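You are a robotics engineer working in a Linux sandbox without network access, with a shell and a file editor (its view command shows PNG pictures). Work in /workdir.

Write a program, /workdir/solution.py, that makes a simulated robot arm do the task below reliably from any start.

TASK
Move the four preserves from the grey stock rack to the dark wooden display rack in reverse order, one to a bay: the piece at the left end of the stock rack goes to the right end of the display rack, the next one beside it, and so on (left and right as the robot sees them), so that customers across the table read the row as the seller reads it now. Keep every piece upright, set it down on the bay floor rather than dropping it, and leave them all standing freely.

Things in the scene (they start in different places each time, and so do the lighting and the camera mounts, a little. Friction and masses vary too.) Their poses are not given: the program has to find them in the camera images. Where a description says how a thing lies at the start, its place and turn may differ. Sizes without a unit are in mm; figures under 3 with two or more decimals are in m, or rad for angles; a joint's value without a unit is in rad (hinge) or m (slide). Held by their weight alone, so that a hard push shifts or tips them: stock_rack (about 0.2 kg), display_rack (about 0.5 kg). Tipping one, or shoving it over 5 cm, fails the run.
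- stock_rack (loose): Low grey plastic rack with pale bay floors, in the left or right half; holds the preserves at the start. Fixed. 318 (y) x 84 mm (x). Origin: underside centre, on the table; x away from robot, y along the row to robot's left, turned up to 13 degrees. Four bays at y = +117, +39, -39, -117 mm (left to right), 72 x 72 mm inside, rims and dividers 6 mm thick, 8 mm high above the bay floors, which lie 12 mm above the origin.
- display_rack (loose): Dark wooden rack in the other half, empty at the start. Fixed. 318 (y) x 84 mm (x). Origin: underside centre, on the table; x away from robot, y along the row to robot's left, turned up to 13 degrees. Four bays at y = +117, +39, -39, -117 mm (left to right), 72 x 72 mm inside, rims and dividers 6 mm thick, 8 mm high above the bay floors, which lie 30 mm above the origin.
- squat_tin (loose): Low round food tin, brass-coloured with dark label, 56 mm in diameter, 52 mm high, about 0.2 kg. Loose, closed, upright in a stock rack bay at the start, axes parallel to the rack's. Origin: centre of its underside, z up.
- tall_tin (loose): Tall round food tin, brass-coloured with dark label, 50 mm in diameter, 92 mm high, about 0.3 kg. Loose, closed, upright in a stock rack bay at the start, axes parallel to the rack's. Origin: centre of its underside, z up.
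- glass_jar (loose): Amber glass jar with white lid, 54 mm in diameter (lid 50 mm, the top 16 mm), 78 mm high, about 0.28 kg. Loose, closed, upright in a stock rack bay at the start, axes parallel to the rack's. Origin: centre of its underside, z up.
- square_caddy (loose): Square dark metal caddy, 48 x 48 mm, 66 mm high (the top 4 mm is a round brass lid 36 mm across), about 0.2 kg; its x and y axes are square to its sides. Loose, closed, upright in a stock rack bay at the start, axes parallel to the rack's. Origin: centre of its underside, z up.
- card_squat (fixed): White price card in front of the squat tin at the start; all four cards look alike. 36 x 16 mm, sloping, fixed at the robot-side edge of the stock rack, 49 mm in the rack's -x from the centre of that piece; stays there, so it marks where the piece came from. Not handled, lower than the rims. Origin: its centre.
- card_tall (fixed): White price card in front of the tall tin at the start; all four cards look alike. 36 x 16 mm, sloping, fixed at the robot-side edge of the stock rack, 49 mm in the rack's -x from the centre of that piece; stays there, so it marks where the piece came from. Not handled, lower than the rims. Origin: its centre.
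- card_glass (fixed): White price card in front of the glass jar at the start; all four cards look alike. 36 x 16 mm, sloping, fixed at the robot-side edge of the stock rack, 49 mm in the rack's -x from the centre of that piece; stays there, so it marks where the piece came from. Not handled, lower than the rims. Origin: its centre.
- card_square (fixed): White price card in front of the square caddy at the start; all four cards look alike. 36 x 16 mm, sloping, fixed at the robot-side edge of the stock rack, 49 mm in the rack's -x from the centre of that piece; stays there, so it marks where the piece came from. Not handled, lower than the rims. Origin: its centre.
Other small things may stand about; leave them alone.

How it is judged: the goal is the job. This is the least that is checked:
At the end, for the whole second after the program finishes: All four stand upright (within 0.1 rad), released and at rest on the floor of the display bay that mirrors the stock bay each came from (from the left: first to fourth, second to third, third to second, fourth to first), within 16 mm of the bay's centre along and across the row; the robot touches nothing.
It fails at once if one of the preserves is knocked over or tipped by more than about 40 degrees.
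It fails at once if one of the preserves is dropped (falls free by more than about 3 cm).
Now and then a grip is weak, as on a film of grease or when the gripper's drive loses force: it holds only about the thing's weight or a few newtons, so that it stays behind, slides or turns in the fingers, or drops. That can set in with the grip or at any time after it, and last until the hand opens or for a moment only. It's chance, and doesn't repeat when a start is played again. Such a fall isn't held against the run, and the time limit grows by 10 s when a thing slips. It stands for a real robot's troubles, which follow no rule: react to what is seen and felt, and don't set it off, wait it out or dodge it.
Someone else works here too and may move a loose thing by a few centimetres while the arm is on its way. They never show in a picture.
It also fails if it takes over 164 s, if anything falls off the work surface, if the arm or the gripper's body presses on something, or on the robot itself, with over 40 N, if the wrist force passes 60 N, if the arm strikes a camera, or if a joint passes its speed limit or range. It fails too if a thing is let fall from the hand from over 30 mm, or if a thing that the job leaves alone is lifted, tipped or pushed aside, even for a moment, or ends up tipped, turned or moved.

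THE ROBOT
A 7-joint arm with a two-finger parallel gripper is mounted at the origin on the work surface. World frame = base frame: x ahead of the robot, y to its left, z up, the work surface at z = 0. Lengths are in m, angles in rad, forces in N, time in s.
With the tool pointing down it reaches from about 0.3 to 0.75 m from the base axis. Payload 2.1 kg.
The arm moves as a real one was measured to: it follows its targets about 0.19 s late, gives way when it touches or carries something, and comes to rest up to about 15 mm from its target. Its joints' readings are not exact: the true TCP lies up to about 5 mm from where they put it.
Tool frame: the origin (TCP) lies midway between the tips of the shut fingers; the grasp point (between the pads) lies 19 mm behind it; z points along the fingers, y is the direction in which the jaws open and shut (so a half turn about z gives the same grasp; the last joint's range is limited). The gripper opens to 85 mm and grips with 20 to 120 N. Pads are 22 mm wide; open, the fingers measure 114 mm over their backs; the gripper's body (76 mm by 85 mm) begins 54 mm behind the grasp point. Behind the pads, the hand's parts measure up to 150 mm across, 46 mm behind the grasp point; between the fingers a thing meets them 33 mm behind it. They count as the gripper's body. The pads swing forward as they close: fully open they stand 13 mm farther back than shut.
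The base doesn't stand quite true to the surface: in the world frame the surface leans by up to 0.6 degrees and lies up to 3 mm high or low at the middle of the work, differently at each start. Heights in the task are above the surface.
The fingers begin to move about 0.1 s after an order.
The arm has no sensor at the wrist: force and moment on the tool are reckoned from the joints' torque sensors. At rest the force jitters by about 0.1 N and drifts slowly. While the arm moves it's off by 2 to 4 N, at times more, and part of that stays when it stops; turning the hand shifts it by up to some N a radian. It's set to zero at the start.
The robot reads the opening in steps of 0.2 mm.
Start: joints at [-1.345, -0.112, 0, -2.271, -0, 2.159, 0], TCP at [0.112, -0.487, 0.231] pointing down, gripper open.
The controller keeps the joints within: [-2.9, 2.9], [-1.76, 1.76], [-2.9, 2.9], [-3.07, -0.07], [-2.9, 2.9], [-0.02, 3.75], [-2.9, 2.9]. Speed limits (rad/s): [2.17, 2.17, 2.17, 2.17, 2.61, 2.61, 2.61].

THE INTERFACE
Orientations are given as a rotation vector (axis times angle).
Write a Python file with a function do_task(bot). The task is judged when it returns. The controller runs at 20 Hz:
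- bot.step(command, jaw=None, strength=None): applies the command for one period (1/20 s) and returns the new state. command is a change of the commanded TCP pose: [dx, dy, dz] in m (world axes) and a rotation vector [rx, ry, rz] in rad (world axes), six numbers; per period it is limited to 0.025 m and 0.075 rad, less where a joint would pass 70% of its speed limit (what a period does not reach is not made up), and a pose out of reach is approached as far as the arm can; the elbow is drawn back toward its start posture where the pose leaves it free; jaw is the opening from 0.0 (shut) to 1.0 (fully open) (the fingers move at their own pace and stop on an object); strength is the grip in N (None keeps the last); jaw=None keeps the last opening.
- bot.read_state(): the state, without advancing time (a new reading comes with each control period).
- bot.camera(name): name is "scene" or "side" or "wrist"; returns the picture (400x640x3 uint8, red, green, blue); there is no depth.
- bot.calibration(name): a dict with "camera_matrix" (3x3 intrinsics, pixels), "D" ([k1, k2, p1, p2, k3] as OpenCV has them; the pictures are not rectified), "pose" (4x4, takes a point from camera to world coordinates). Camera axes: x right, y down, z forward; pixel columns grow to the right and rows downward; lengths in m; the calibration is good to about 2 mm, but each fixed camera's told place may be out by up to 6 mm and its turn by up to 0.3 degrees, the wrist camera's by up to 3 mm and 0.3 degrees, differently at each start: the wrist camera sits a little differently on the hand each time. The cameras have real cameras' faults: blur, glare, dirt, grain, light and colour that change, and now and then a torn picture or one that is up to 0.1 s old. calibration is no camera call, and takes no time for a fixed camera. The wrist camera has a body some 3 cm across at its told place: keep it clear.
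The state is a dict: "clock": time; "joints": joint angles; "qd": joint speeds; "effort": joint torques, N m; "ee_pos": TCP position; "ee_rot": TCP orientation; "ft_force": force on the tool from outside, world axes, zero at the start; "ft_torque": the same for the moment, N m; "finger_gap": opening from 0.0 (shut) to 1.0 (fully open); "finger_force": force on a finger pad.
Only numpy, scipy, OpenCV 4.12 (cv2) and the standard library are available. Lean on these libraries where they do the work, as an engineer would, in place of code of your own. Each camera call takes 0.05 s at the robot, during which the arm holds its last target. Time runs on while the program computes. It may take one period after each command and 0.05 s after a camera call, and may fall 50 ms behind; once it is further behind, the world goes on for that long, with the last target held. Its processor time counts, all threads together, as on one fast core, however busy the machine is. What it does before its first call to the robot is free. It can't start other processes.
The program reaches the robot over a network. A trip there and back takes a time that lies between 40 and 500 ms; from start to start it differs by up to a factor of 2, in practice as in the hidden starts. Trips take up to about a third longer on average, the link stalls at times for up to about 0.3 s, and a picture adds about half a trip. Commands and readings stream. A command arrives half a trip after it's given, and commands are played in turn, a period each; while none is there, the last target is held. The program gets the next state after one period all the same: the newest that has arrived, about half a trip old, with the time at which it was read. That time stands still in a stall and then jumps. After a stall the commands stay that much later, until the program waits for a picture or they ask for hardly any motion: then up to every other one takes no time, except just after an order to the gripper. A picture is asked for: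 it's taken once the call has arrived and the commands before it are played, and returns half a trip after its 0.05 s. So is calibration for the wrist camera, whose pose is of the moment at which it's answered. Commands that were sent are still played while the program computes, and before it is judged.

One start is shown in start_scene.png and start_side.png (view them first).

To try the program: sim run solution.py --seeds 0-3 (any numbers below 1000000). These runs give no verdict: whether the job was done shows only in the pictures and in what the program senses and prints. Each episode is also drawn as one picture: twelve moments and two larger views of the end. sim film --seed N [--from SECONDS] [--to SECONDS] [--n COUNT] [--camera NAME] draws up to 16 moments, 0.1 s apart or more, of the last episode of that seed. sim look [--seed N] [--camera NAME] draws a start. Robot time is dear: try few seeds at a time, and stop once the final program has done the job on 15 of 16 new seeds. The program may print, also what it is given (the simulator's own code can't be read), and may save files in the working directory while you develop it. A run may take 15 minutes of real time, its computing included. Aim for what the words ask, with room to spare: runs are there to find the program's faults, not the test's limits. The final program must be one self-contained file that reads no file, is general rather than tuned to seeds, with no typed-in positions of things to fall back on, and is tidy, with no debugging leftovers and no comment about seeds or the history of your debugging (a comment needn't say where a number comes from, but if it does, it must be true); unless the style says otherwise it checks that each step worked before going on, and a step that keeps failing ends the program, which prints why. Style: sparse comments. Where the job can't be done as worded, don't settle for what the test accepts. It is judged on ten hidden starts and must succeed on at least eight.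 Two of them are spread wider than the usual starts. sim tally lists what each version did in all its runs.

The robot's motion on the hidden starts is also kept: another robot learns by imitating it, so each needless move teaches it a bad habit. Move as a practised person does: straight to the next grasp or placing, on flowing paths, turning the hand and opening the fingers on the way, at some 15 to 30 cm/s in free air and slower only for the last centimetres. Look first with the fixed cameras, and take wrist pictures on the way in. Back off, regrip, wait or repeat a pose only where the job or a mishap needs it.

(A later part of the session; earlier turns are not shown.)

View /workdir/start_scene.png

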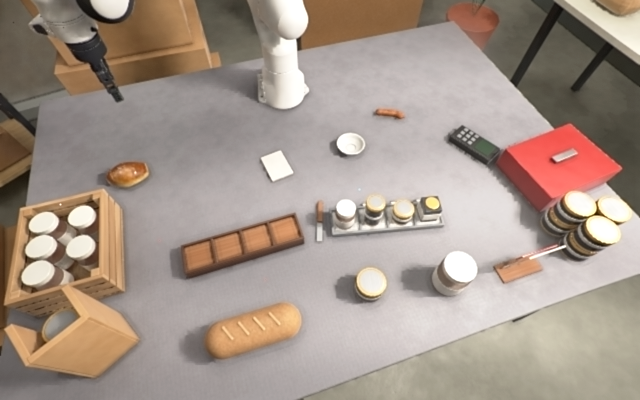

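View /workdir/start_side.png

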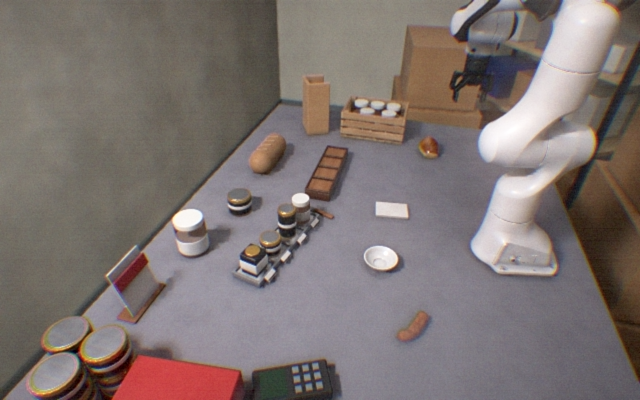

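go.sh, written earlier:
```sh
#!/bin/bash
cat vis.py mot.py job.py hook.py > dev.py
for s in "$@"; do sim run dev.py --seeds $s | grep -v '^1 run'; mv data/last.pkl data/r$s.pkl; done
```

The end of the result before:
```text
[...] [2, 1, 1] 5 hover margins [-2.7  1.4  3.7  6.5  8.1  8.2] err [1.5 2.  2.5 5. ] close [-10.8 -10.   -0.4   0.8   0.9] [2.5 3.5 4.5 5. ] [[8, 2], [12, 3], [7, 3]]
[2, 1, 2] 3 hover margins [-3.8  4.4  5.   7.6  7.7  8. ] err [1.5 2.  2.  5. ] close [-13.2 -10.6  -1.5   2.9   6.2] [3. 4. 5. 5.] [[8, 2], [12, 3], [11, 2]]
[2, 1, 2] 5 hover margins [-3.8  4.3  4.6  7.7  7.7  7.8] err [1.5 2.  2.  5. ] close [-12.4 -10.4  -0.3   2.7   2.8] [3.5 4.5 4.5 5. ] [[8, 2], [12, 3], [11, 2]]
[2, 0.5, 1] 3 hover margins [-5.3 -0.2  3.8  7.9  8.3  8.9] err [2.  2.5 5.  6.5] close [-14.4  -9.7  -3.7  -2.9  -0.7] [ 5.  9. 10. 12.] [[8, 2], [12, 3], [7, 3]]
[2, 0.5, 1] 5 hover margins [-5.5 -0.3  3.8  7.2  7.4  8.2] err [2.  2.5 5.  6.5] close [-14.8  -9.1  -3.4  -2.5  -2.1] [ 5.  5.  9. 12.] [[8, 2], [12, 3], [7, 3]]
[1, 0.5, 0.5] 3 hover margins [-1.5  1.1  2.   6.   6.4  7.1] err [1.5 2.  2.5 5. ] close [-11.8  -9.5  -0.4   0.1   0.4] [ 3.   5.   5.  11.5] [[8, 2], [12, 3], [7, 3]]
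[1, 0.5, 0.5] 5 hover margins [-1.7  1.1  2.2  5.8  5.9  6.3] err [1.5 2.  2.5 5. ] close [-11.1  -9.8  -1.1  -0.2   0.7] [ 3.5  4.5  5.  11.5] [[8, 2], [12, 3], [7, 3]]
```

```bash
cd /workdir; python3 - <<'E'
s=open('vis.py').read()
a=s.index("    def divider_scores(");b=s.index("def shift_grid")
s=s[:a]+'''    def divider_shift(self, rack, others, expected):
        """The shift along the row that lays the cross rims on stripes of the side rims' colour.

        Edges alone would mistake the rims' shadows for the rims."""
        cell = 0.0005
        sides = self.colours(rack, [-0.04, -0.038, 0.038, 0.04], np.arange(-39, 40) * 0.004, others)
        if np.isnan(sides).all():
            return 0.0
        across = self.colours(rack, np.linspace(-0.028, 0.028, 9), np.arange(-360, 361) * cell, others)
        unlike = np.linalg.norm(across - np.nanmedian(sides, axis=(0, 1)), axis=2)
        unlike = np.ma.masked_invalid(unlike / (unlike + 0.2))
        shifts = np.arange(-26, 27)
        rims = 360 + round(BAY_PITCH / cell) * np.arange(-2, 3)[:, None] + shifts
        stripes = (unlike[rims - 10] + unlike[rims + 10]) / 2 - sum(unlike[rims + i] for i in (-3, 0, 3)) / 3
        scores = stripes.sum((0, 2)).filled(0) / np.maximum(stripes.count((0, 2)), 5)
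        scores += 0.06 * np.exp(-((shifts * cell - expected) / 0.004) ** 2)
        return shifts[scores.argmax()] * cell


'''+s[b:]
s=s.replace("ROWS=(-3,0,3)\n","\n").replace("BAY_HALF, RIM = 0.036, 0.008","BAY_PITCH, BAY_HALF, RIM = 0.078, 0.036, 0.008")
s=s.replace("        self.pose = None\n\n    def bay","        self.pose = None\n        self.seen_closely = False\n\n    def bay")
open('vis.py','w').write(s)
s=open('job.py').read()
a=s.index("    def track(");b=s.index("    def look_at(")
s=s[:a]+'''    def with_load(self, rack):
        return [rack] + [piece for piece, support in self.support.items() if support is rack]

    def fit_rack(self, view, rack, held, reach, before):
        things = self.with_load(rack)
        score = view.match(things, held, reach)
        if rack is self.display:
            expected = to_local(rack.pose, before[:3, 3])[1] if rack.seen_closely else 0.0
            shift = view.divider_shift(rack, [*things[1:], *held], expected)
            put(things, rack.pose @ pose_of([0, shift, 0]))
        D('track',rack.name,score,to_local(before, rack.pose[:3, 3])*1e3,np.degrees(yaw_of(rack.pose)-yaw_of(before)));DV(view,things,held)
        return score > (0.42 if rack is self.display else 0.25)

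    def track(self, view, rack, held=()):
        """Updates a rack and what stands on it from a wrist picture; False if it is not seen."""
        things, before = self.with_load(rack), rack.pose
        seen = self.fit_rack(view, rack, held, 0.05, before)
        if not seen or abs(to_local(before, rack.pose[:3, 3])[1]) > 0.022:
            # The bays repeat, so only a view of the whole rack tells how far it has gone.
            put(things, before)
            overview = self.arm.look("scene")
            a=overview.search(things, held, shift_grid(0.066, 0.003), np.radians(np.arange(-12, 13, 4)))
            overview.refine(things, held, FLAT, (2, 2))
            D('  scene',a,to_local(before, rack.pose[:3, 3])*1e3,np.degrees(yaw_of(rack.pose)-yaw_of(before)))
            seen = self.fit_rack(view, rack, held, 0.025, before)
        # One picture gives the height only roughly.
        put(things, at_height(rack.pose, (rack.pose[2, 3] + before[2, 3]) / 2) if seen and rack is self.display
            else rack.pose if seen else before)
        rack.seen_closely |= seen
        return seen

'''+s[b:]
s=s.replace('''class Job:''','''def put(things, pose):
    """Moves the first thing to a pose, and the others with it."""
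    motion = pose @ np.linalg.inv(things[0].pose)
    for thing in things:
        thing.pose = motion @ thing.pose


class Job:''')
s=s.replace("def find_held(self, view, piece):","def find_held(self, view, piece, good):").replace("view.search([piece], (), shift_grid(0.006, 0.001))","view.search([piece], (), shift_grid(0.006, 0.0015, np.arange(-4, 4) * 0.003))").replace("if fits[0][0] < 0.8:","if fits[0][0] < good + 0.1:")
a=s.index("    def see_piece_and_bay(");b=s.index("    def carry(")
s=s[:a]+'''    def aim(self, piece, bay):
        """From above the bay: finds piece and rack anew and returns the placing pose."""
        for _ in range(3):
            view = self.arm.look("wrist")
            held = self.find_held(view, piece, 0.75)
            if self.track(view, self.display, [piece]) and held:
                return self.placing_pose(bay)
            self.arm.hold(2)
        raise Failure(f"the {piece.name} and the display rack were not both seen")

    def seen_seated(self, piece, bay):
        """With the hand down: whether the piece between the fingers stands in its bay."""
        view, before = self.arm.look("wrist"), self.display.pose
        held = self.find_held(view, piece, 0.5)
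        # The hand shades the rack here, so the picture counts only if it shows a clear shift.
        if not self.fit_rack(view, self.display, [piece], 0.025, before) or apart(self.display.pose, before) < 0.012:
            put(self.with_load(self.display), before)
        return held and self.seated(piece, bay)

'''+s[b:]
a=s.index("            if not self.see_piece_and_bay(piece, 0.05)");b=s.index("            if self.descend(raised(goal")
s=s[:a]+"            goal = self.aim(piece, bay)\n            arm.rebase()\n"+s[b:]
s=s.replace("if self.see_piece_and_bay(piece, 0.02) and self.seated(piece, bay):","if self.seen_seated(piece, bay):")
a=s.index("        level = self.display.pose[2, 3]");b=s.index("        self.support[piece] = self.display\n        arm.release()")
s=s[:a]+'''        placed = self.seen_seated(piece, bay)
        piece.pose = pose_of([*piece.pose[:2, 3], self.display.bay(bay)[2, 3]], yaw_of(self.display.pose))
'''+s[b:]
s=s.replace("LANDING_DRIFT = 0.002 ","LANDING_DRIFT = 0.0035 ").replace("kind.radius + 0.002\n        D(","kind.radius + 0.003\n        D(")
a=s.index("        v=arm.look('scene');v.search([self.display]");b=s.index("    def transfer(")
s=s[:a]+"\n"+s[b:]
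s=s.replace("        self.d0=self.display.pose\n","")
open('job.py','w').write(s)
s=open('mot.py').read()
s=s.replace("> 0.6 * GRIP_FORCE","> 0.8 * GRIP_FORCE")
open('mot.py','w').write(s)
E
cat > brief.sh <<'E'
grep -v 'track stock\|piece \|gripped True\|inhand 0.[6-9]\|inhand 1\|printed:\|drawn' $1 | cut -c1-170
E
./go.sh 13 14 15 16 17 18 > o.txt; sh brief.sh o.txt; python3 slips.py 13 14 15 16 17 18
```

```text
seed 13: ran (44.32 s, 0.75 s of it while the program computed)
  peaks (forces smoothed over 0.04 s; joint_speed as a share of its limit): {'wrist_N': 10.69, 'joint_speed': 0.36}; upsets: ['display_rack was moved 32 mm at 5.3 s']
    left to right: squat tin, tall tin, glass jar, square caddy
    8.3 track display rack 0.72 [0.7,50.3,1.6] -1.58
    8.7   scene 0.58 [-11.1,-29.1,-0.] -0.37
    8.7 track display rack 0.76 [-1.5,-27.5,1.2] -1.63
    10.5 touch [0.4,0.7,1.1,-0.1,-4.,1.4] [-0.1,1.2,2.1]
    11.1 track display rack 0.62 [-1.6,-0.2,-2.2] 0.23
    11.1 seated? [-2.7,-0.4,-2.7] 0.01
    17.4 track display rack 0.83 [-0.6,-1.4,1.2] 0.03
    19.2 touch [0.4,1.1,0.6,2.7,-2.3,-1.3] [0.8,0.9,1.2]
    19.9 track display rack 0.74 [-1.6,1.3,-2.2] 0.13
    19.9 seated? [-1.5,-0.6,-2.6] 0.01
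    27.9 track display rack 0.85 [-1.1,-0.4,1.5] -0.05
    30.2 touch [2.8,1.1,0.5,-2.4,-3.3,1.3] [0.8,0.8,0.3]
    30.9 track display rack 0.67 [-3.,0.9,-1.5] 0.12
    30.9 seated? [0.9,-0.7,-0.9] 0.01
    39.7 track display rack 0.89 [-1.3,-0.2,-2.8] -0.26
    41.0 touch [1.7,0.5,5.2,0.9,8.7,-0.3] [-0.1,1.,3.6]
    41.7 track display rack 0.74 [-2.8,-0.6,0.9] 0.64
    41.7 seated? [1.4,0.1,5.] 0.01
    all four stand in the display rack
seed 14: ran (43.28 s, 1.09 s of it while the program computed)
  peaks (forces smoothed over 0.04 s; joint_speed as a share of its limit): {'wrist_N': 9.37, 'joint_speed': 0.31}
    left to right: squat tin, glass jar, tall tin, square caddy
    8.0 track display rack 0.58 [7.9,-5.2,-1.9] -1.75
    9.1 touch [-2.4,0.3,1.2,2.5,6.1,3.] [-2.9,-0.7,6.9]
    9.7 track display rack 0.54 [-0.1,-1.7,2.4] 0.22
    9.7 seated? [-3.7,0.1,1.] 0.00
    16.9 track display rack 0.70 [-0.9,2.1,-0.2] -0.32
    18.3 touch [-1.5,0.6,2.8,6.6,3.1,-3.3] [-1.1,0.2,1.4]
    19.0 track display rack 0.53 [-0.2,-2.4,2.1] 0.36
    19.0 seated? [-2.7,-0.5,2.7] 0.01
    26.9 track display rack 0.65 [-2.2,-3.,-3.4] 0.03
    28.5 touch [1.7,0.7,2.4,3.,6.6,-1.7] [-0.9,0.7,-0.7]
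    29.1 track display rack 0.55 [-0.5,0.5,2.3] -0.09
    29.1 seated? [-0.9,0.1,2.7] 0.01
    38.4 track display rack 0.79 [-1.8,0.5,1.4] -0.46
    39.9 touch [1.8,0.2,4.5,0.8,9.6,-0.5] [-2.1,-1.3,3.2]
    40.5 inhand 0.52 [51.9,34.8,33.1,35.2,48.2,43.2,34.4,25.3] [-0.3,0.6,1.2,15.4,0.2,0.4]
    40.6 track display rack 0.45 [0.9,1.7,1.7] 1.24
    40.6 seated? [1.,0.6,5.] 0.01
    all four stand in the display rack
seed 15: ran (43.88 s, 0.62 s of it while the program computed)
  peaks (forces smoothed over 0.04 s; joint_speed as a share of its limit): {'wrist_N': 8.34, 'joint_speed': 0.44}
    left to right: glass jar, squat tin, square caddy, tall tin
    10.7 track display rack 0.68 [-8.,-6.7,-2.9] -0.88
    12.2 touch [4.7,0.7,1.9,9.2,-10.3,-4.1] [-1.4,-0.4,1.3]
    12.7 track display rack 0.61 [-1.6,5.8,-1.1] 0.06
    12.7 seated? [3.9,3.8,0.7] 0.01
    21.3 track display rack 0.54 [-1.5,2.7,-1.9] 0.15
    23.2 touch [2.1,-0.1,0.3,6.4,-6.,-2.9] [-1.2,0.2,1.4]
    23.6 track display rack 0.59 [-1.1,4.8,-1.2] -0.15
    23.6 seated? [0.7,2.9,-1.2] 0.01
    31.5 track display rack 0.73 [-1.1,-0.4,-0.8] -0.00
    32.7 touch [1.5,-0.6,4.1,-0.3,3.6,-0.4] [-0.9,0.1,2.]
    33.1 track display rack 0.64 [-0.8,-3.5,1.2] -0.18
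    33.1 seated? [0.4,1.3,4.7] 0.01
    39.6 track display rack 0.74 [-1.6,-2.2,0.4] 0.14
    40.9 touch [2.5,-0.7,1.6,0.5,5.7,0.8] [-0.9,-0.1,2.2]
    41.4 track display rack 0.63 [-1.1,-0.3,1.4] -0.62
    41.4 seated? [0.3,0.3,1.5] 0.01
    all four stand in the display rack
seed 16: ran (42.87 s, 1.18 s of it while the program computed)
  peaks (forces smoothed over 0.04 s; joint_speed as a share of its limit): {'wrist_N': 9.31, 'joint_speed': 0.39}; upsets: ['display_rack was moved 20 mm at 7.0 s']
    left to right: glass jar, square caddy, tall tin, squat tin
    7.9 track display rack 0.68 [19.6,-9.6,2.4] -0.93
    8.9 touch [-6.7,2.5,5.6,9.3,2.9,-0.3] [-3.1,-0.9,6.1]
    9.4 track display rack 0.70 [1.1,0.3,1.4] -0.39
    9.4 seated? [-2.7,3.6,4.3] 0.01
    the grip on the square caddy has gone weak
    18.1 track display rack 0.57 [-0.6,-5.3,-0.8] -0.04
    19.5 check True [-2.5,0.1,7.,5.9,-0.6,-3.9] [-0.9,-0.3,1.2]
    19.8 track display rack 0.64 [-1.2,10.,3.1] -0.38
    19.8 seated? [-4.9,1.1,7.4] 0.01
    19.8 touch [-1.5,0.4,7.1,2.4,-3.1,-1.4] [-0.9,-0.3,1.2]
    20.3 inhand 0.58 [57.6,24.8,29.9,32.2,47.7,41.2,31.5,27.] [-0.5,0.3,1.5,8.2,1.6,-1.2]
    20.3 track display rack 0.64 [-1.2,-0.9,2.] -0.38
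    20.3 seated? [-4.3,1.6,6.9] 0.02
    27.8 track display rack 0.68 [-1.2,0.,0.7] -0.19
    29.1 touch [-2.5,0.4,4.1,10.5,8.5,-6.] [-5.2,0.,9.8]
    29.5 track display rack 0.66 [-1.2,0.4,1.7] -0.04
    29.5 seated? [-2.2,0.3,4.4] 0.01
    38.2 track display rack 0.80 [-2.6,1.7,-0.7] -0.36
    39.7 touch [0.4,-0.5,3.4,0.5,0.6,-1.1] [-1.5,-0.7,2.3]
    40.2 track display rack 0.71 [-2.6,1.7,1.7] -0.22
    40.2 seated? [-1.9,-1.2,4.] 0.01
    all four stand in the display rack
seed 17: ran (42.15 s, 1.03 s of it while the program computed)
  peaks (forces smoothed over 0.04 s; joint_speed as a share of its limit): {'wrist_N': 8.57, 'joint_speed': 0.39}
    left to right: squat tin, tall tin, glass jar, square caddy
    10.4 track display rack 0.80 [-0.3,1.6,1.9] -1.99
    12.1 touch [2.6,0.2,0.,6.6,-7.6,-0.1] [0.5,-0.1,2.2]
    12.6 track display rack 0.68 [-1.5,0.1,-1.5] -0.13
    12.6 seated? [1.4,3.3,-1.8] 0.02
    20.4 track display rack 0.81 [-1.7,0.5,2.3] 0.29
    22.2 touch [2.2,-0.7,-1.2,3.,-4.2,-2.] [-0.8,0.9,1.]
    22.7 track display rack 0.75 [-1.2,-0.1,-1.5] -0.31
    22.7 seated? [1.1,2.1,-2.4] 0.02
    29.5 track display rack 0.70 [-2.,-0.5,1.9] -0.15
    31.5 touch [2.,-1.,0.1,0.7,-2.3,-0.1] [-0.4,0.2,1.3]
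    31.9 track display rack 0.77 [-1.2,1.3,-2.1] -0.07
    31.9 seated? [-0.7,0.6,-1.8] 0.01
    37.6 track display rack 0.90 [-1.3,-1.3,-4.] 0.03
    39.0 touch [-3.1,0.7,3.2,-0.8,1.9,1.9] [0.,0.5,2.6]
    39.5 track display rack 0.77 [-1.,-2.2,1.6] -0.15
    39.5 seated? [-3.9,1.6,3.2] 0.01
    all four stand in the display rack
seed 18: ran (47.33 s, 0.72 s of it while the program computed)
  peaks (forces smoothed over 0.04 s; joint_speed as a share of its limit): {'wrist_N': 7.27, 'joint_speed': 0.38}; upsets: ['display_rack was moved 35 mm at 8.1 s']
    left to right: tall tin, squat tin, square caddy, glass jar
    8.8 track display rack 0.63 [33.4,10.5,5.7] -1.80
    10.9 touch [0.2,2.2,1.5,9.6,-0.2,-4.8] [-1.1,1.1,0.6]
    11.5 track display rack 0.62 [-1.6,1.4,-0.6] 0.33
    11.5 seated? [-1.5,2.,-2.3] 0.01
    18.8 track display rack 0.72 [-2.8,1.4,2.] 0.27
    21.1 touch [-0.7,-1.,0.8,-3.4,-6.5,2.3] [-0.3,-0.5,0.4]
    21.7 track display rack 0.58 [-1.6,1.4,-1.7] 0.29
    21.7 seated? [-2.7,-2.9,-2.9] 0.01
    30.3 track display rack 0.64 [-0.9,0.4,2.3] -0.25
    32.2 touch [2.4,0.4,2.7,-4.,-6.8,4.3] [-1.1,0.1,2.1]
    32.9 track display rack 0.58 [-2.7,0.8,-3.3] 0.35
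    32.9 seated? [1.2,-2.4,-1.7] 0.01
    42.4 track display rack 0.73 [-1.3,-0.5,-0.5] 0.09
    44.1 touch [3.5,1.5,1.6,-3.7,-5.9,4.1] [-0.4,-1.1,0.3]
    44.7 track display rack 0.63 [-3.3,5.,-0.8] 0.20
    44.7 seated? [3.4,-1.9,1.3] 0.02
    all four stand in the display rack
13 
14 
15 
16 13.57(+0.32):40N/47.2 13.62(+0.36):22N/47.4 13.67(+0.41):20N/47.4 13.72(+0.46):19N/47.4 13.78(+0.52):19N/47.4 13.82(+0.56):18N/47.4 13.87(+0.61):17N/47.4 13.92(+0.66):16N/47.4 13.97(+0.72):16N/47.4 14.02(+0.76):16N/47.4 14.07(+0.82):16N/47.4 14.12(+0.86):16N/47.4 14.18(+0.92):16N/47.4 14.22(+0.97):18N/47.4 14.28(+1.02):19N/47.4
17 28.34(+1.56):20N/52.9
18
```

```bash
cd /workdir; python3 - <<'E'
s=open('job.py').read()
s=s.replace('''                self.support[piece] = self.support_at(piece.pose[:3, 3])
                self.choose''','''                if self.support_at(piece.pose[:3, 3]) is self.display:
                    self.track(view, self.display, [piece])
                self.support[piece] = self.support_at(piece.pose[:3, 3])
                self.choose''').replace("[1]) > 0.022:","[1]) > 0.018:").replace("raised(goal, -0.003)","raised(goal, -0.002)")
open('job.py','w').write(s)
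s=open('hook.py').read()
s=s.replace("s.n=getattr(s,'n',0)+1;s.t=0","s.n=getattr(s,'n',0)+1;s.t=0;s.c=0").replace("im=s.b.camera(n);","""im=s.b.camera(n)
        if not getattr(s,'c',1): s.c=1;s.t=1000
        """)
open('hook.py','w').write(s)
E
DROP='{1:1001,2:1007,3:22,5:1011}' ./go.sh 19 > o.txt; sh brief.sh o.txt;  DROP='{1:1002,2:1008,3:1004,4:36}' ./go.sh 20 > o.txt; sh brief.sh o.txt; ls -t pics | head -2
```

```text
seed 19: ran (49.88 s, 0.9 s of it while the program computed)
  peaks (forces smoothed over 0.04 s; joint_speed as a share of its limit): {'wrist_N': 19.84, 'joint_speed': 0.4}
    left to right: square caddy, tall tin, squat tin, glass jar
    the grip on the square caddy has gone weak
    10.7 track display rack 0.76 [13.7,-8.1,3.9] -1.97
    INDUCED DROP [0.61123084 0.14263896 0.10538963]
    11.6 check True [4.3,1.1,34.1,8.4,-23.3,6.3] [-1.8,-0.3,12.1]
    12.0 track display rack 0.68 [-2.7,3.9,0.3] -0.42
    12.0 seated? [1.8,7.9,24.6] 0.03
    12.0 touch [4.8,1.9,34.8,4.5,-24.5,8.9] [-1.8,-0.3,12.1]
    12.6 track display rack 0.68 [-1.8,1.3,0.9] -0.36
    12.6 seated? [2.4,4.1,5.] 0.03
    INDUCED DROP [ 0.55397813 -0.05909392  0.07134524]
    the tall tin slipped out of the fingers
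    18.9 fallen 0.91 [563.2,-53.8,10.7] 0.02 [565.3,-51.8,30.]
    23.3 track display rack 0.73 [-2.3,0.,-1.7] -0.32
    25.2 touch [2.5,-1.,2.6,-12.6,-1.6,5.8] [0.2,1.3,-0.2]
    25.8 track display rack 0.78 [-3.,-0.7,0.5] -0.12
    25.8 seated? [-2.1,-4.8,0.9] 0.01
    33.5 track display rack 0.75 [-1.9,-0.8,-0.9] -0.21
    INDUCED DROP [0.63019232 0.29023587 0.15328379]
    the squat tin slipped out of the fingers
    36.2 fallen 0.87 [630.7,286.8,31.9] 0.03 [628.4,295.1,30.]
    36.2 track display rack 0.68 [-2.3,2.3,3.4] 0.37
    36.2 seated? [3.1,-6.7,-0.5] 0.03
    44.7 track display rack 0.86 [2.3,-0.2,1.5] 0.35
    46.7 touch [0.9,0.5,2.6,-1.9,-3.,-12.] [0.4,1.4,-0.6]
    47.3 track display rack 0.72 [-4.9,0.4,-2.2] -0.11
    47.3 seated? [-1.5,-1.5,-2.2] 0.01
    all four stand in the display rack
seed 20: ran (16.82 s, 1.6 s of it while the program computed)
  peaks (forces smoothed over 0.04 s; joint_speed as a share of its limit): {'wrist_N': 9.03, 'joint_speed': 0.65}; upsets: ['display_rack was moved 26 mm at 3.6 s']
    left to right: glass jar, squat tin, tall tin, square caddy
    7.2 track display rack 0.70 [-14.,22.2,2.4] -1.18
    7.5   scene 0.62 [-17.3,21.5,-0.] -0.53
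    7.5 track display rack 0.70 [-14.,22.2,2.4] -1.20
    INDUCED DROP [0.47137862 0.07421967 0.12064672]
    the glass jar slipped out of the fingers
    9.4 fallen 0.44 [479.,18.3,35.3] 0.02 [462.3,88.6,30.]
    9.9 fallen scene 0.44 [360.6,129.2,-5.2]
    11.6 fallen 0.29 [357.5,116.3,-12.2] 0.01 [360.6,129.2,-5.2]
    12.1 fallen scene 0.50 [64.4,185.,1.5]
    14.7 fallen 0.16 [-57.8,61.7,-3.2] 0.01 [64.4,185.,1.5]
    15.2 fallen scene 0.44 [390.2,62.4,1.]
    stopped: the glass jar is not found standing
film_49_20.png
film_48_19.png
```

View /workdir/pics/film_49_20.png

View /workdir/pics/film_48_19.png

```bash
cd /workdir; python3 t3.py 19 10.7 13.2
```

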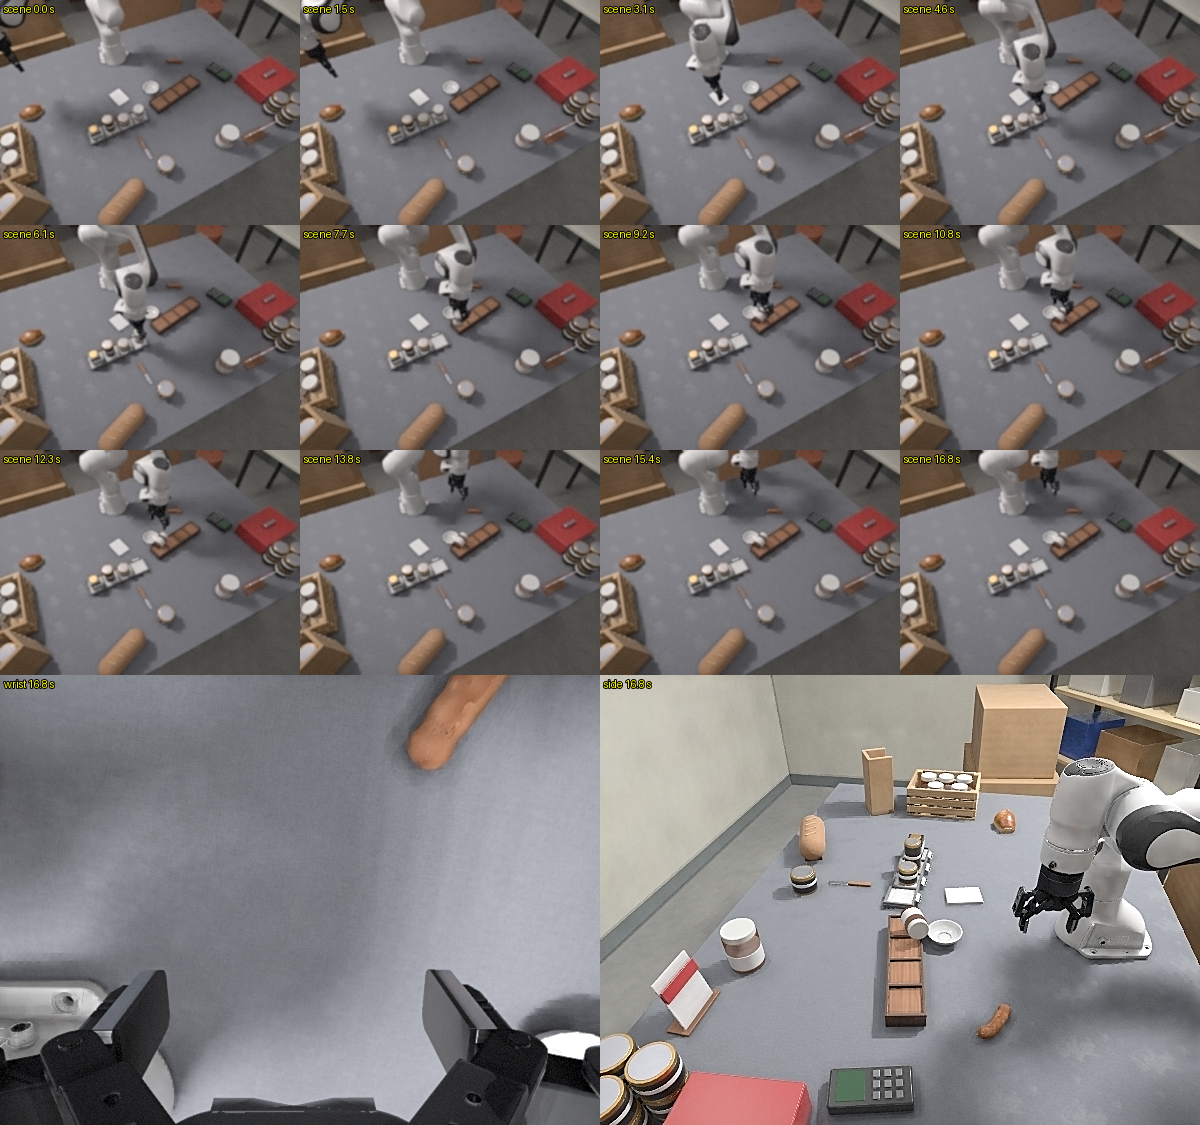

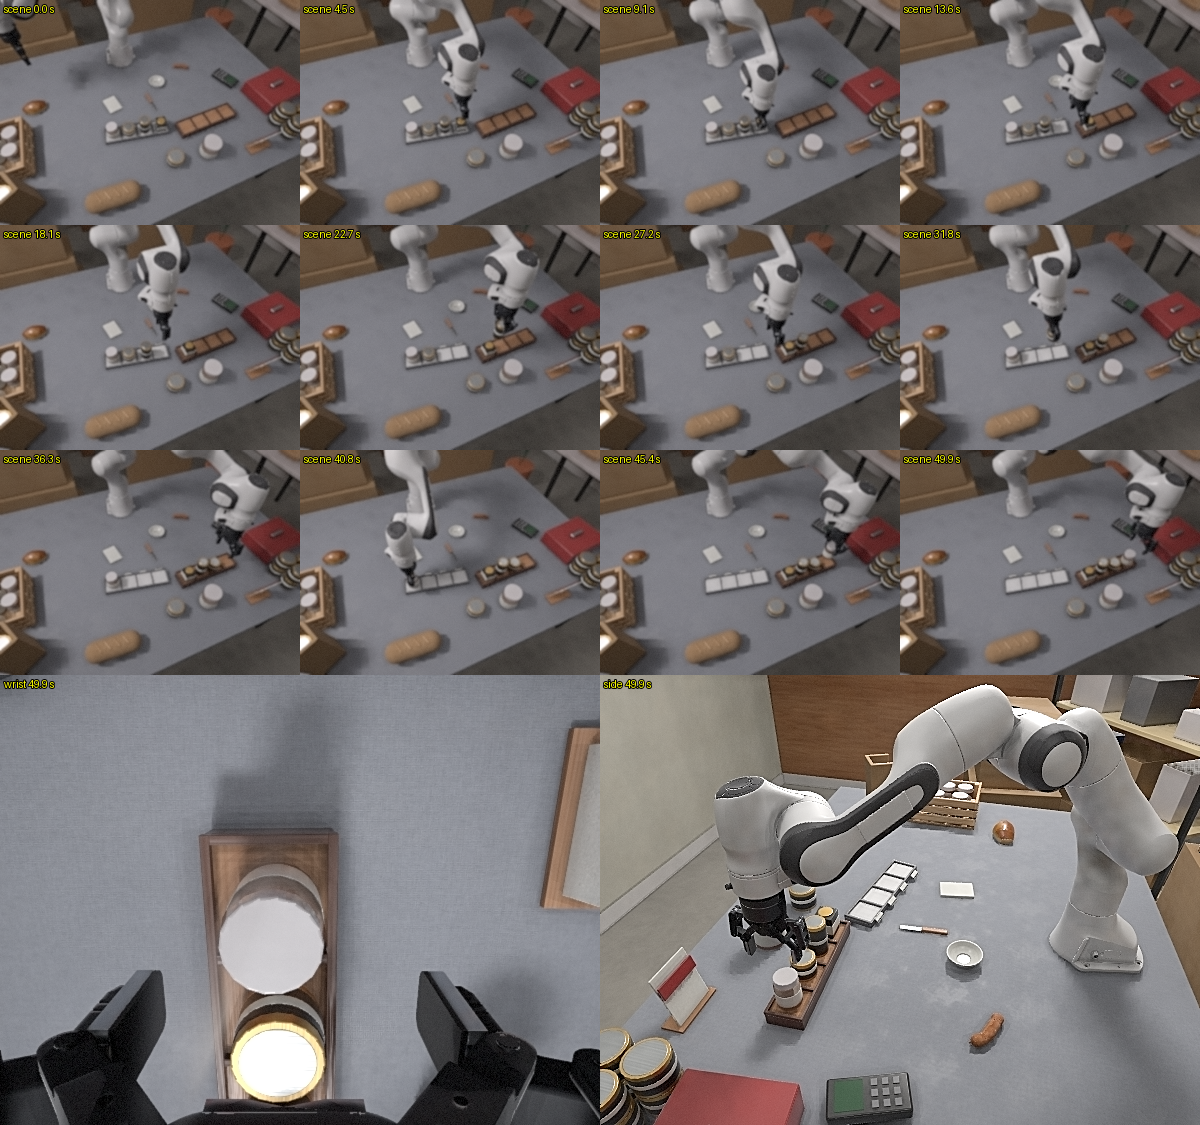

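```text
tool [ 0.     -0.      0.2804  1.    ]
PIC 10.64 [610.2 141.6 104.4] [12.  3. 11.  0.]
10.75 [620.2 142.9 112.1] [611.1 142.1 105.2] [ 0.   1.5 -4. ] 47.2 54.0 
10.79 [621.2 142.3 111.6] [611.2 142.3 105.3] [-0.6  1.6 -4.3] 47.2 54.0 
10.85 [623.5 141.  110.4] [611.3 142.5 105.4] [-0.3  1.9 -4.4] 47.2 54.0 
10.90 [627.1 139.  107.8] [611.2 142.6 105.4] [-0.4  1.6 -4.3] 47.2 54.0 
10.95 [631.2 136.9 103.4] [611.2 142.7 105.4] [-0.5  1.7 -4.2] 47.2 54.0 
11.00 [634.5 135.1  97.6] [611.2 142.6 105.4] [-0.4  1.7 -4.3] 47.2 54.0 
11.04 [636.6 134.   91.8] [611.3 142.5 105.4] [ 0.1  1.6 -4.1] 47.2 54.0 {'jaw': 0.6148009367681497}
11.09 [637.8 133.4  87. ] [611.4 142.2 105.4] [-0.1  1.2 -4.1] 47.2 54.0 
11.15 [638.4 133.1  83.3] [611.7 141.5 105.5] [ 0.1  1.6 -3.8] 47.2 54.0 
11.20 [638.7 133.   80.4] [612.6 140.4 105.4] [-0.7  0.6 -2.5] 47.2 54.0 
11.24 [638.7 133.2  78.1] [614.  139.2 105. ] [-0.1  0.7 -2.1] 47.2 54.0 {'jaw': 0.0}
11.30 [638.5 133.6  75.8] [616.9 137.2 103.2] [ 1.   1.3 -2.3] 47.2 54.0 
11.34 [637.9 134.1  73.6] [619.2 135.8 100.9] [ 0.6  1.8 -0. ] 51.3 0.0 
11.40 [638.1 134.2  71.3] [622.3 133.9  96.8] [ 0.9  1.6 -0.9] 52.2 0.0 
11.44 [638.4 134.3  69.3] [624.6 132.9  93.6] [ 0.2  0.5 -0.2] 52.2 0.0 
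11.48 [638.2 134.5  67.6] [628.2 132.6  92. ] [0.6 1.4 8.9] 52.2 5.2 
11.54 [638.2 134.5  87.6] [632.3 132.5  92.5] [ 0.4 -0.1 11.4] 47.6 6.6 {'jaw': None}
11.58 [638.2 134.5  99.9] [634.3 132.7  93.7] [-1.8 -0.5 10.8] 41.7 12.6 {'jaw': None}
11.64 [638.2 134.5  99.9] [635.1 132.8  94.2] [-1.9 -0.2 13.5] 39.6 52.1 {'jaw': None}
PIC 12.00 [635.6 133.6  94.9] [-0.  4.  1.  0.]
12.06 [638.2 134.5  99.9] [635.6 133.8  94.9] [ 0.8  0.3 -0.7] 39.6 50.3 {'jaw': 1.0}
12.10 [638.2 134.5  99.9] [635.6 133.8  94.9] [ 1.   0.4 -0.8] 39.6 50.3 {'jaw': 1.0}
12.15 [638.2 134.5  99.9] [635.6 133.8  94.9] [ 1.   0.6 -0.9] 39.6 50.3 {'jaw': 1.0}
12.19 [638.2 134.5  99.9] [635.6 133.8  94.9] [ 1.2  0.4 -0.9] 39.6 50.3 {'jaw': 1.0}
PIC 12.56 [636.  134.1  95.5] [3. 1. 4. 0.]
12.61 [638.2 134.5  99.9] [636.1 134.2  95.6] [ 0.6 -0.1 -1.4] 81.5 0.0 {'jaw': 1.0}
12.66 [638.2 134.5 100.4] [636.2 134.2  95.7] [ 0.8  0.4 -1.6] 84.9 0.0 
12.72 [638.2 134.5 101.7] [636.2 134.3  95.7] [ 0.7  0.3 -1.4] 84.9 0.0 
12.76 [638.2 134.4 104.7] [636.2 134.3  95.7] [ 0.6  0.3 -1.5] 84.9 0.0 
12.81 [638.  133.9 109.6] [636.2 134.2  95.7] [ 0.7  0.4 -1.4] 84.9 0.0 
12.87 [637.3 132.3 116.3] [636.2 134.2  95.7] [ 0.7  0.7 -1.4] 84.9 0.0 
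12.92 [635.9 128.7 123.8] [636.3 134.1  95.7] [ 0.4  0.6 -1.2] 84.9 0.0 
12.97 [633.6 122.7 131. ] [636.3 134.   95.8] [ 0.6  1.1 -1.2] 84.9 0.0 
13.00 [630.4 114.6 137.1] [636.3 133.9  95.8] [ 0.4  0.9 -1.2] 84.9 0.0 
13.05 [626.5 104.4 142.1] [636.5 133.8  96.2] [-0.   1.1 -1.8] 84.9 0.0 
13.11 [621.9  92.7 146. ] [636.9 133.7  97.3] [ 0.2  1.  -1.3] 84.9 0.0 
13.15 [616.9  80.  148.6] [637.3 133.5  98.6] [ 0.8  1.  -2.2] 84.9 0.0 
tool [-0.      0.      0.2804  1.    ]
tool [-0.      0.      0.2804  1.    ]
tool [-0.     -0.      0.2804  1.    ]
```

```bash
cd /workdir; python3 - <<'E'
s=open('job.py').read()
a=s.index("    def find_fallen(");b=s.index("    def choose_grip_direction(")
s=s[:a]+'''    def find_fallen(self, piece):
        """Looks for a piece that is not where it should be, and ends above it."""
        arm, spot = self.arm, piece.pose
        self.support[piece] = None
        for last in (False, True):
            self.travel(grasp_of(piece), 0.02)
            arm.release()
            view = arm.look("wrist")
            score, piece.pose = self.search_area(view, piece, spot[:3, 3], 0.12)
            D('fallen',score,piece.pose[:3,3]*1e3,tilt_of(piece.pose),spot[:3,3]*1e3);DV(view,[piece])
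            if score > 0.5:
                if self.support_at(piece.pose[:3, 3]) is self.display:
                    self.track(view, self.display, [piece])
                self.support[piece] = self.support_at(piece.pose[:3, 3])
                self.choose_grip_direction(piece)
                if apart(piece.pose, arm.target) < 0.04 or self.look_at(piece):
                    return
            if last:
                break
            score, found = self.search_area(arm.look("scene"), piece, spot[:3, 3], 0.24)
            D('fallen scene',score,found[:3,3]*1e3)
            if score < 0.35 or not within_reach(found[:3, 3]):
                break
            spot = piece.pose = pose_of(found[:3, 3], yaw_of(spot))
            self.support[piece] = None
        raise Failure(f"the {piece.name} is not found standing; it has probably fallen over")

'''+s[b:]
s=s.replace("for point in centre + shift_grid(reach, 0.06):","for point in filter(within_reach, centre + shift_grid(reach, 0.06)):")
s=s.replace("def put(",'''def within_reach(point):
    return point[0] > 0.25 and 0.3 < np.hypot(*point[:2]) < 0.82


def put(''')
s=s.replace("if landed or piece.pose[2, 3] < self.display.bay(bay)[2, 3] + 0.003:","if piece.pose[2, 3] < self.display.bay(bay)[2, 3] + (0.012 if landed else 0.003):")
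open('job.py','w').write(s)
E
cat > t9.py <<'E'
exec(open('replay.py').read());VERB=False
import io,contextlib
rng=np.random.default_rng(0)
def deg(im,m):
    f=im.astype('f4')
    if m=='bright': f=f*1.5
    if m=='dark': f=f*.45+rng.normal(0,4,f.shape)
    if m=='blur': f=cv2.GaussianBlur(f,(0,0),1.1)+rng.normal(0,3,f.shape)
    if m=='haze': f=f*.5+100
    return np.clip(f,0,255).astype('u1')
st,di=Rack('s',.012,ANY,DARKER),Rack('d',.03,COOLER,FROM_WOOD)
res={}
for s in range(24):
    d=pickle.load(open(f'data/s{s}.pkl','rb'));ref=None
    for m in('none','bright','dark','blur','haze','side'):
        c='side' if m=='side' else 'scene'
        ps,sc=find_racks(View(deg(d[c],m),d[c+'_cal'],d[c+'_cal']['pose'],.7),st,di);r=([p.name for p in ps],st.pose,di.pose)
        ref=ref or r;ok=r[0]==ref[0] and apart(r[1],ref[1])<.025 and apart(r[2],ref[2])<.025
        res.setdefault(m,[]).append(sc)
        if not ok: print('BAD',s,m,round(sc,2),r[0]==ref[0],round(apart(r[1],ref[1]),3),round(apart(r[2],ref[2]),3))
for m in res: print(m,np.sort(res[m])[:5]*100)
print('wrist picks')
res={}
for sd in (0,1,3,5,7,8,9,11,12,13,14,15,16,17,18):
  for m in('none','bright','dark','blur','haze'):
    b=RB(sd);cam=b.camera;b.camera=lambda n:deg(cam(n),m) if n=='wrist' else cam(n)
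    with contextlib.redirect_stdout(io.StringIO()): j=Job(b)
    j.travel=lambda *a:True
    idx=[i for i,p in enumerate(b.w) if p[2]['finger_gap']>.99 and abs(to_local(j.stock.pose,p[2]['ee_pos'])[1])<.14 and p[2]['ee_pos'][2]>.08]
    for p,i in zip(j.pieces,idx):
        b.i=i;ok=j.look_at(p);sc=j.arm.look('wrist').score([p],j.others(p));res.setdefault((sd,p.name),[]).append((ok,sc,p.pose[:3,3].copy()));del j.support[p]
for k,r in res.items():
    e=np.array([np.linalg.norm((x[2]-r[0][2])[:2]) for x in r])*1e3;sc=np.array([x[1] for x in r])
    if e.max()>3 or sc.min()<.55: print(k,[int(x[0]) for x in r],sc*100,e)
E
python3 t9.py
```

```text
BAD 0 bright 0.23 False 0.001 0.0
BAD 0 dark 0.33 False 0.006 0.001
BAD 0 haze 0.26 False 0.007 0.001
BAD 12 side 0.26 False 0.033 0.016
BAD 14 side 0.38 False 0.068 0.002
none [36.7 42.1 43.4 44.4 44.8]
bright [23.3 28.1 34.5 38.  43.7]
dark [33.3 41.2 42.9 44.3 44.9]
blur [31.  33.6 37.7 38.8 40. ]
haze [25.6 28.2 28.3 29.2 30.1]
side [25.9 37.9 43.1 46.1 48.2]
wrist picks
(0, 'squat tin') [1, 0, 1, 1, 1] [62.9 -0.2 61.4 61.9 48.8] [ 0.  22.1  0.2  0.3  0.4]
(0, 'glass jar') [1, 0, 1, 1, 1] [60.9 -0.7 61.1 59.2 45.8] [ 0.  15.7  0.1  0.1  0. ]
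(0, 'tall tin') [1, 0, 1, 1, 1] [79.   4.5 78.5 78.2 66.8] [0.  8.2 0.1 0.  0. ]
(0, 'square caddy') [1, 1, 1, 1, 1] [77.7 45.3 77.5 75.5 65.1] [0.  3.4 0.  0.1 1.2]
(7, 'glass jar') [1, 1, 1, 1, 1] [61.8 55.3 62.9 63.4 48.3] [0.  1.6 1.7 1.5 2.2]
(13, 'glass jar') [1, 1, 1, 1, 1] [68.  67.1 68.5 68.9 52.5] [0.  1.9 0.1 0.1 0.1]
(15, 'squat tin') [1, 1, 1, 1, 1] [87.1 53.9 86.8 85.5 72.5] [0.  1.  0.  0.1 0.1]
(15, 'tall tin') [1, 1, 1, 1, 1] [86.7 53.6 86.8 85.3 73.8] [0.  5.2 0.1 0.  0.1]
(16, 'glass jar') [1, 1, 1, 1, 1] [62.5 50.5 61.6 61.6 46.9] [0.  0.8 0.  0.1 0.2]
(16, 'squat tin') [1, 1, 1, 1, 1] [80.5 49.1 79.8 81.1 66.7] [0.  5.3 0.2 0.3 0. ]
(18, 'square caddy') [1, 1, 1, 1, 1] [70.7 70.6 68.5 71.8 52.4] [0.  0.1 0.4 0.1 0.5]
(18, 'glass jar') [1, 1, 1, 1, 1] [72.7 73.  73.8 73.7 48. ] [0.  0.1 0.7 0.6 0.1]
```

```bash
cd /workdir; python3 - <<'E'
s=open('vis.py').read()
a=s.index("def find_racks(")
s=s[:a]+'''def fit_row(view, stock, guess, reach):
    """For each order of the pieces: the best agreement, and the stock rack's pose near a guess."""
    cell, stock.pose = 0.003, guess
    shifts = shift_grid(reach, cell)
    n = round(np.sqrt(len(shifts)))
    maps = np.array([[ndimage.maximum_filter(
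        view.scores(view.outline([Piece(kind, stock.bay(bay))]), shifts).reshape(n, n), 2)
        for kind in KINDS] for bay in range(4)])
    scores, poses = np.full(len(ORDERS), -1.0), [guess] * len(ORDERS)
    for turn in np.radians(np.arange(-12, 12.1, 1.5)):
        turned = guess @ pose_of([0, 0, 0], turn)
        moved = [(to_world(turned, [0, y, 0]) - to_world(guess, [0, y, 0]))[:2] / cell for y in BAY_Y]
        aligned = np.array([np.roll(m, -np.round(d).astype(int), (1, 2)) for m, d in zip(maps, moved)])
        total = aligned[np.arange(4), ORDERS].mean(1).reshape(len(ORDERS), -1)
        for i in np.flatnonzero(total.max(1) > scores):
            scores[i], poses[i] = total[i].max(), pose_of(shifts[total[i].argmax()]) @ turned
    return scores, poses


def find_racks(view, second_view, stock, display):
    """Sets both racks' poses and returns the pieces from left to right, or None if unsure."""
    xs, ys = np.arange(0.25, 0.82, 0.005), np.arange(-0.64, 0.64, 0.005)
    warmth = view.flatten(view.tone[..., 1].copy(), xs, ys, 0.025)
    warmth = np.clip((warmth - np.median(warmth)) / 0.2, 0, 1)
    fits = []
    for pose in rack_candidates(warmth, xs, ys, 3):
        display.pose = pose
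        view.search([display], (), shift_grid(0.018, 0.003), np.radians([-4, -2, 0, 2, 4]))
        fits.append((view.refine([display], (), FLAT, (2, 2)), display.pose))
    display_score, display.pose = best_of(fits)

    detail = cv2.blur(np.minimum(np.linalg.norm(view.slope, axis=2), 0.15), (3, 3))
    detail = view.flatten(detail, xs, ys, 0.035)
    detail[beyond_rack(display.pose, level_grid(xs, ys, 0.0)) < 0.01] = np.median(detail)
    rows = [fit_row(view, stock, pose, 0.06) for pose in rack_candidates(detail, xs, ys, 2)]
    scores, poses = max(rows, key=lambda row: row[0].max())
    scores = (scores + fit_row(second_view, stock, poses[scores.argmax()], 0.036)[0]) / 2
    stock.pose = poses[scores.argmax()]
    pieces = [Piece(KINDS[k], stock.bay(bay)) for bay, k in enumerate(ORDERS[scores.argmax()])]
    view.refine([stock] + pieces, (), FLAT, (2, 2))
    D('racks',display_score,np.sort(scores)[-2:]*100)
    return pieces if display_score > 0.4 and scores.max() > 0.3 else None
'''
s=s.replace('''    axis = np.arange(-round(reach / spacing), round(reach / spacing) + 1) * spacing
    return np.stack(np.meshgrid(axis, axis, heights, indexing="ij"), -1).reshape(-1, 3)
''','''    axis = np.arange(-round(reach / spacing), round(reach / spacing) + 1) * spacing
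    return np.stack(np.meshgrid(axis, axis, heights, indexing="ij"), -1).reshape(-1, 3)


def level_grid(xs, ys, z):
    return np.stack(np.meshgrid(xs, ys, [z], indexing="ij"), -1)[:, :, 0]


def beyond_rack(pose, points):
    """How far points lie outside the footprint of a rack at this pose; negative inside it."""
    return (np.abs(to_local(pose, points)[..., :2]) - RACK_HALF).max(-1)


def best_of(fits):
    return max(fits, key=lambda fit: fit[0])
''')
s=s.replace('''        grid = np.stack(np.meshgrid(xs, ys, [z], indexing="ij"), -1)[:, :, 0]
        return cv2.remap(layer, self.project(grid), None, cv2.INTER_LINEAR, borderMode=cv2.BORDER_REPLICATE)''','''        at = self.project(level_grid(xs, ys, z))
        return cv2.remap(layer, at, None, cv2.INTER_LINEAR, borderMode=cv2.BORDER_REPLICATE)''')
s=s.replace('''    grid = np.stack(np.meshgrid(axis, axis, [0.0], indexing="ij"), -1)[:, :, 0]
''','').replace("outside = (np.abs(to_local(pose_of([0, 0, 0], yaw), grid)[..., :2]) - RACK_HALF).max(-1)","outside = beyond_rack(pose_of([0, 0, 0], yaw), level_grid(axis, axis, 0.0))")
s=s.replace("\n\n\ndef pose_of(","\nORDERS = np.array(list(itertools.permutations(range(4))))\n\n\ndef pose_of(")
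open('vis.py','w').write(s)
s=open('job.py').read()
a=s.index('        for camera in (');b=s.index("        else:\n            raise Failure(\"the racks")
s=s[:a]+'''        for cameras in (("scene", "side"), ("scene", "side"), ("side", "scene")):
            self.pieces = find_racks(*map(self.arm.look, cameras), self.stock, self.display)
            if self.pieces:
                break
'''+s[b:]
s=s.replace("for reach in (0.008, 0.02):","for reach, needed in ((0.008, 0.4), (0.02, 0.35)):").replace("score > 0.45 and all","score > needed and all")
open('job.py','w').write(s)
s=open('t9.py').read()
s=s[:s.index("print('wrist")].replace("ps,sc=find_racks(View(deg(d[c],m),d[c+'_cal'],d[c+'_cal']['pose'],.7),st,di);r=([p.name for p in ps],","ps=find_racks(*[View(deg(d[c],m),d[c+'_cal'],d[c+'_cal']['pose'],.7) for c in (('side','scene') if m=='side' else ('scene','side'))],st,di);sc=LAST[-1];r=([p.name for p in ps or []],").replace("rng=np","LAST=[]\ndef D(*a): LAST.append([a[1]*100,a[2][1],a[2][1]-a[2][0]])\nrng=np").replace("round(sc,2)","np.array(sc)").replace("np.sort(res[m])[:5]*100","np.sort(res[m],0)[:3].T.round().tolist()")
open('t9.py','w').write(s)
E
python3 t9.py
```

```text
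BAD 4 haze [33.3 40.6  9.5] False 0.0 0.002
BAD 6 haze [29.2 38.7 11.8] False 0.0 0.005
BAD 10 haze [39.4 40.8 14.6] False 0.001 0.002
BAD 11 haze [28.3 41.9 14.4] False 0.001 0.0
BAD 12 haze [35.8 33.4  6.2] False 0.001 0.002
BAD 12 side [64.9 41.8  6.2] True 0.112 0.016
BAD 14 side [75.5 43.6  4.2] False 0.069 0.002
BAD 15 haze [39.7 43.6 13.6] False 0.0 0.008
BAD 16 haze [38.9 35.7  8.3] False 0.001 0.0
BAD 17 haze [35.5 42.  11.9] False 0.001 0.0
BAD 20 haze [35.1 34.9 12. ] False 0.001 0.0
BAD 21 haze [35.1 41.4 14.5] False 0.0 0.0
BAD 23 haze [37.6 43.1 12.6] False 0.0 0.0
none [[55.0, 56.0, 58.0], [47.0, 48.0, 48.0], [10.0, 10.0, 10.0]]
bright [[55.0, 55.0, 56.0], [41.0, 43.0, 44.0], [7.0, 7.0, 9.0]]
dark [[52.0, 55.0, 56.0], [45.0, 47.0, 48.0], [9.0, 9.0, 10.0]]
blur [[56.0, 56.0, 57.0], [39.0, 43.0, 43.0], [5.0, 7.0, 9.0]]
haze [[28.0, 29.0, 33.0], [33.0, 35.0, 36.0], [6.0, 8.0, 8.0]]
side [[64.0, 65.0, 65.0], [42.0, 44.0, 49.0], [4.0, 6.0, 10.0]]
```

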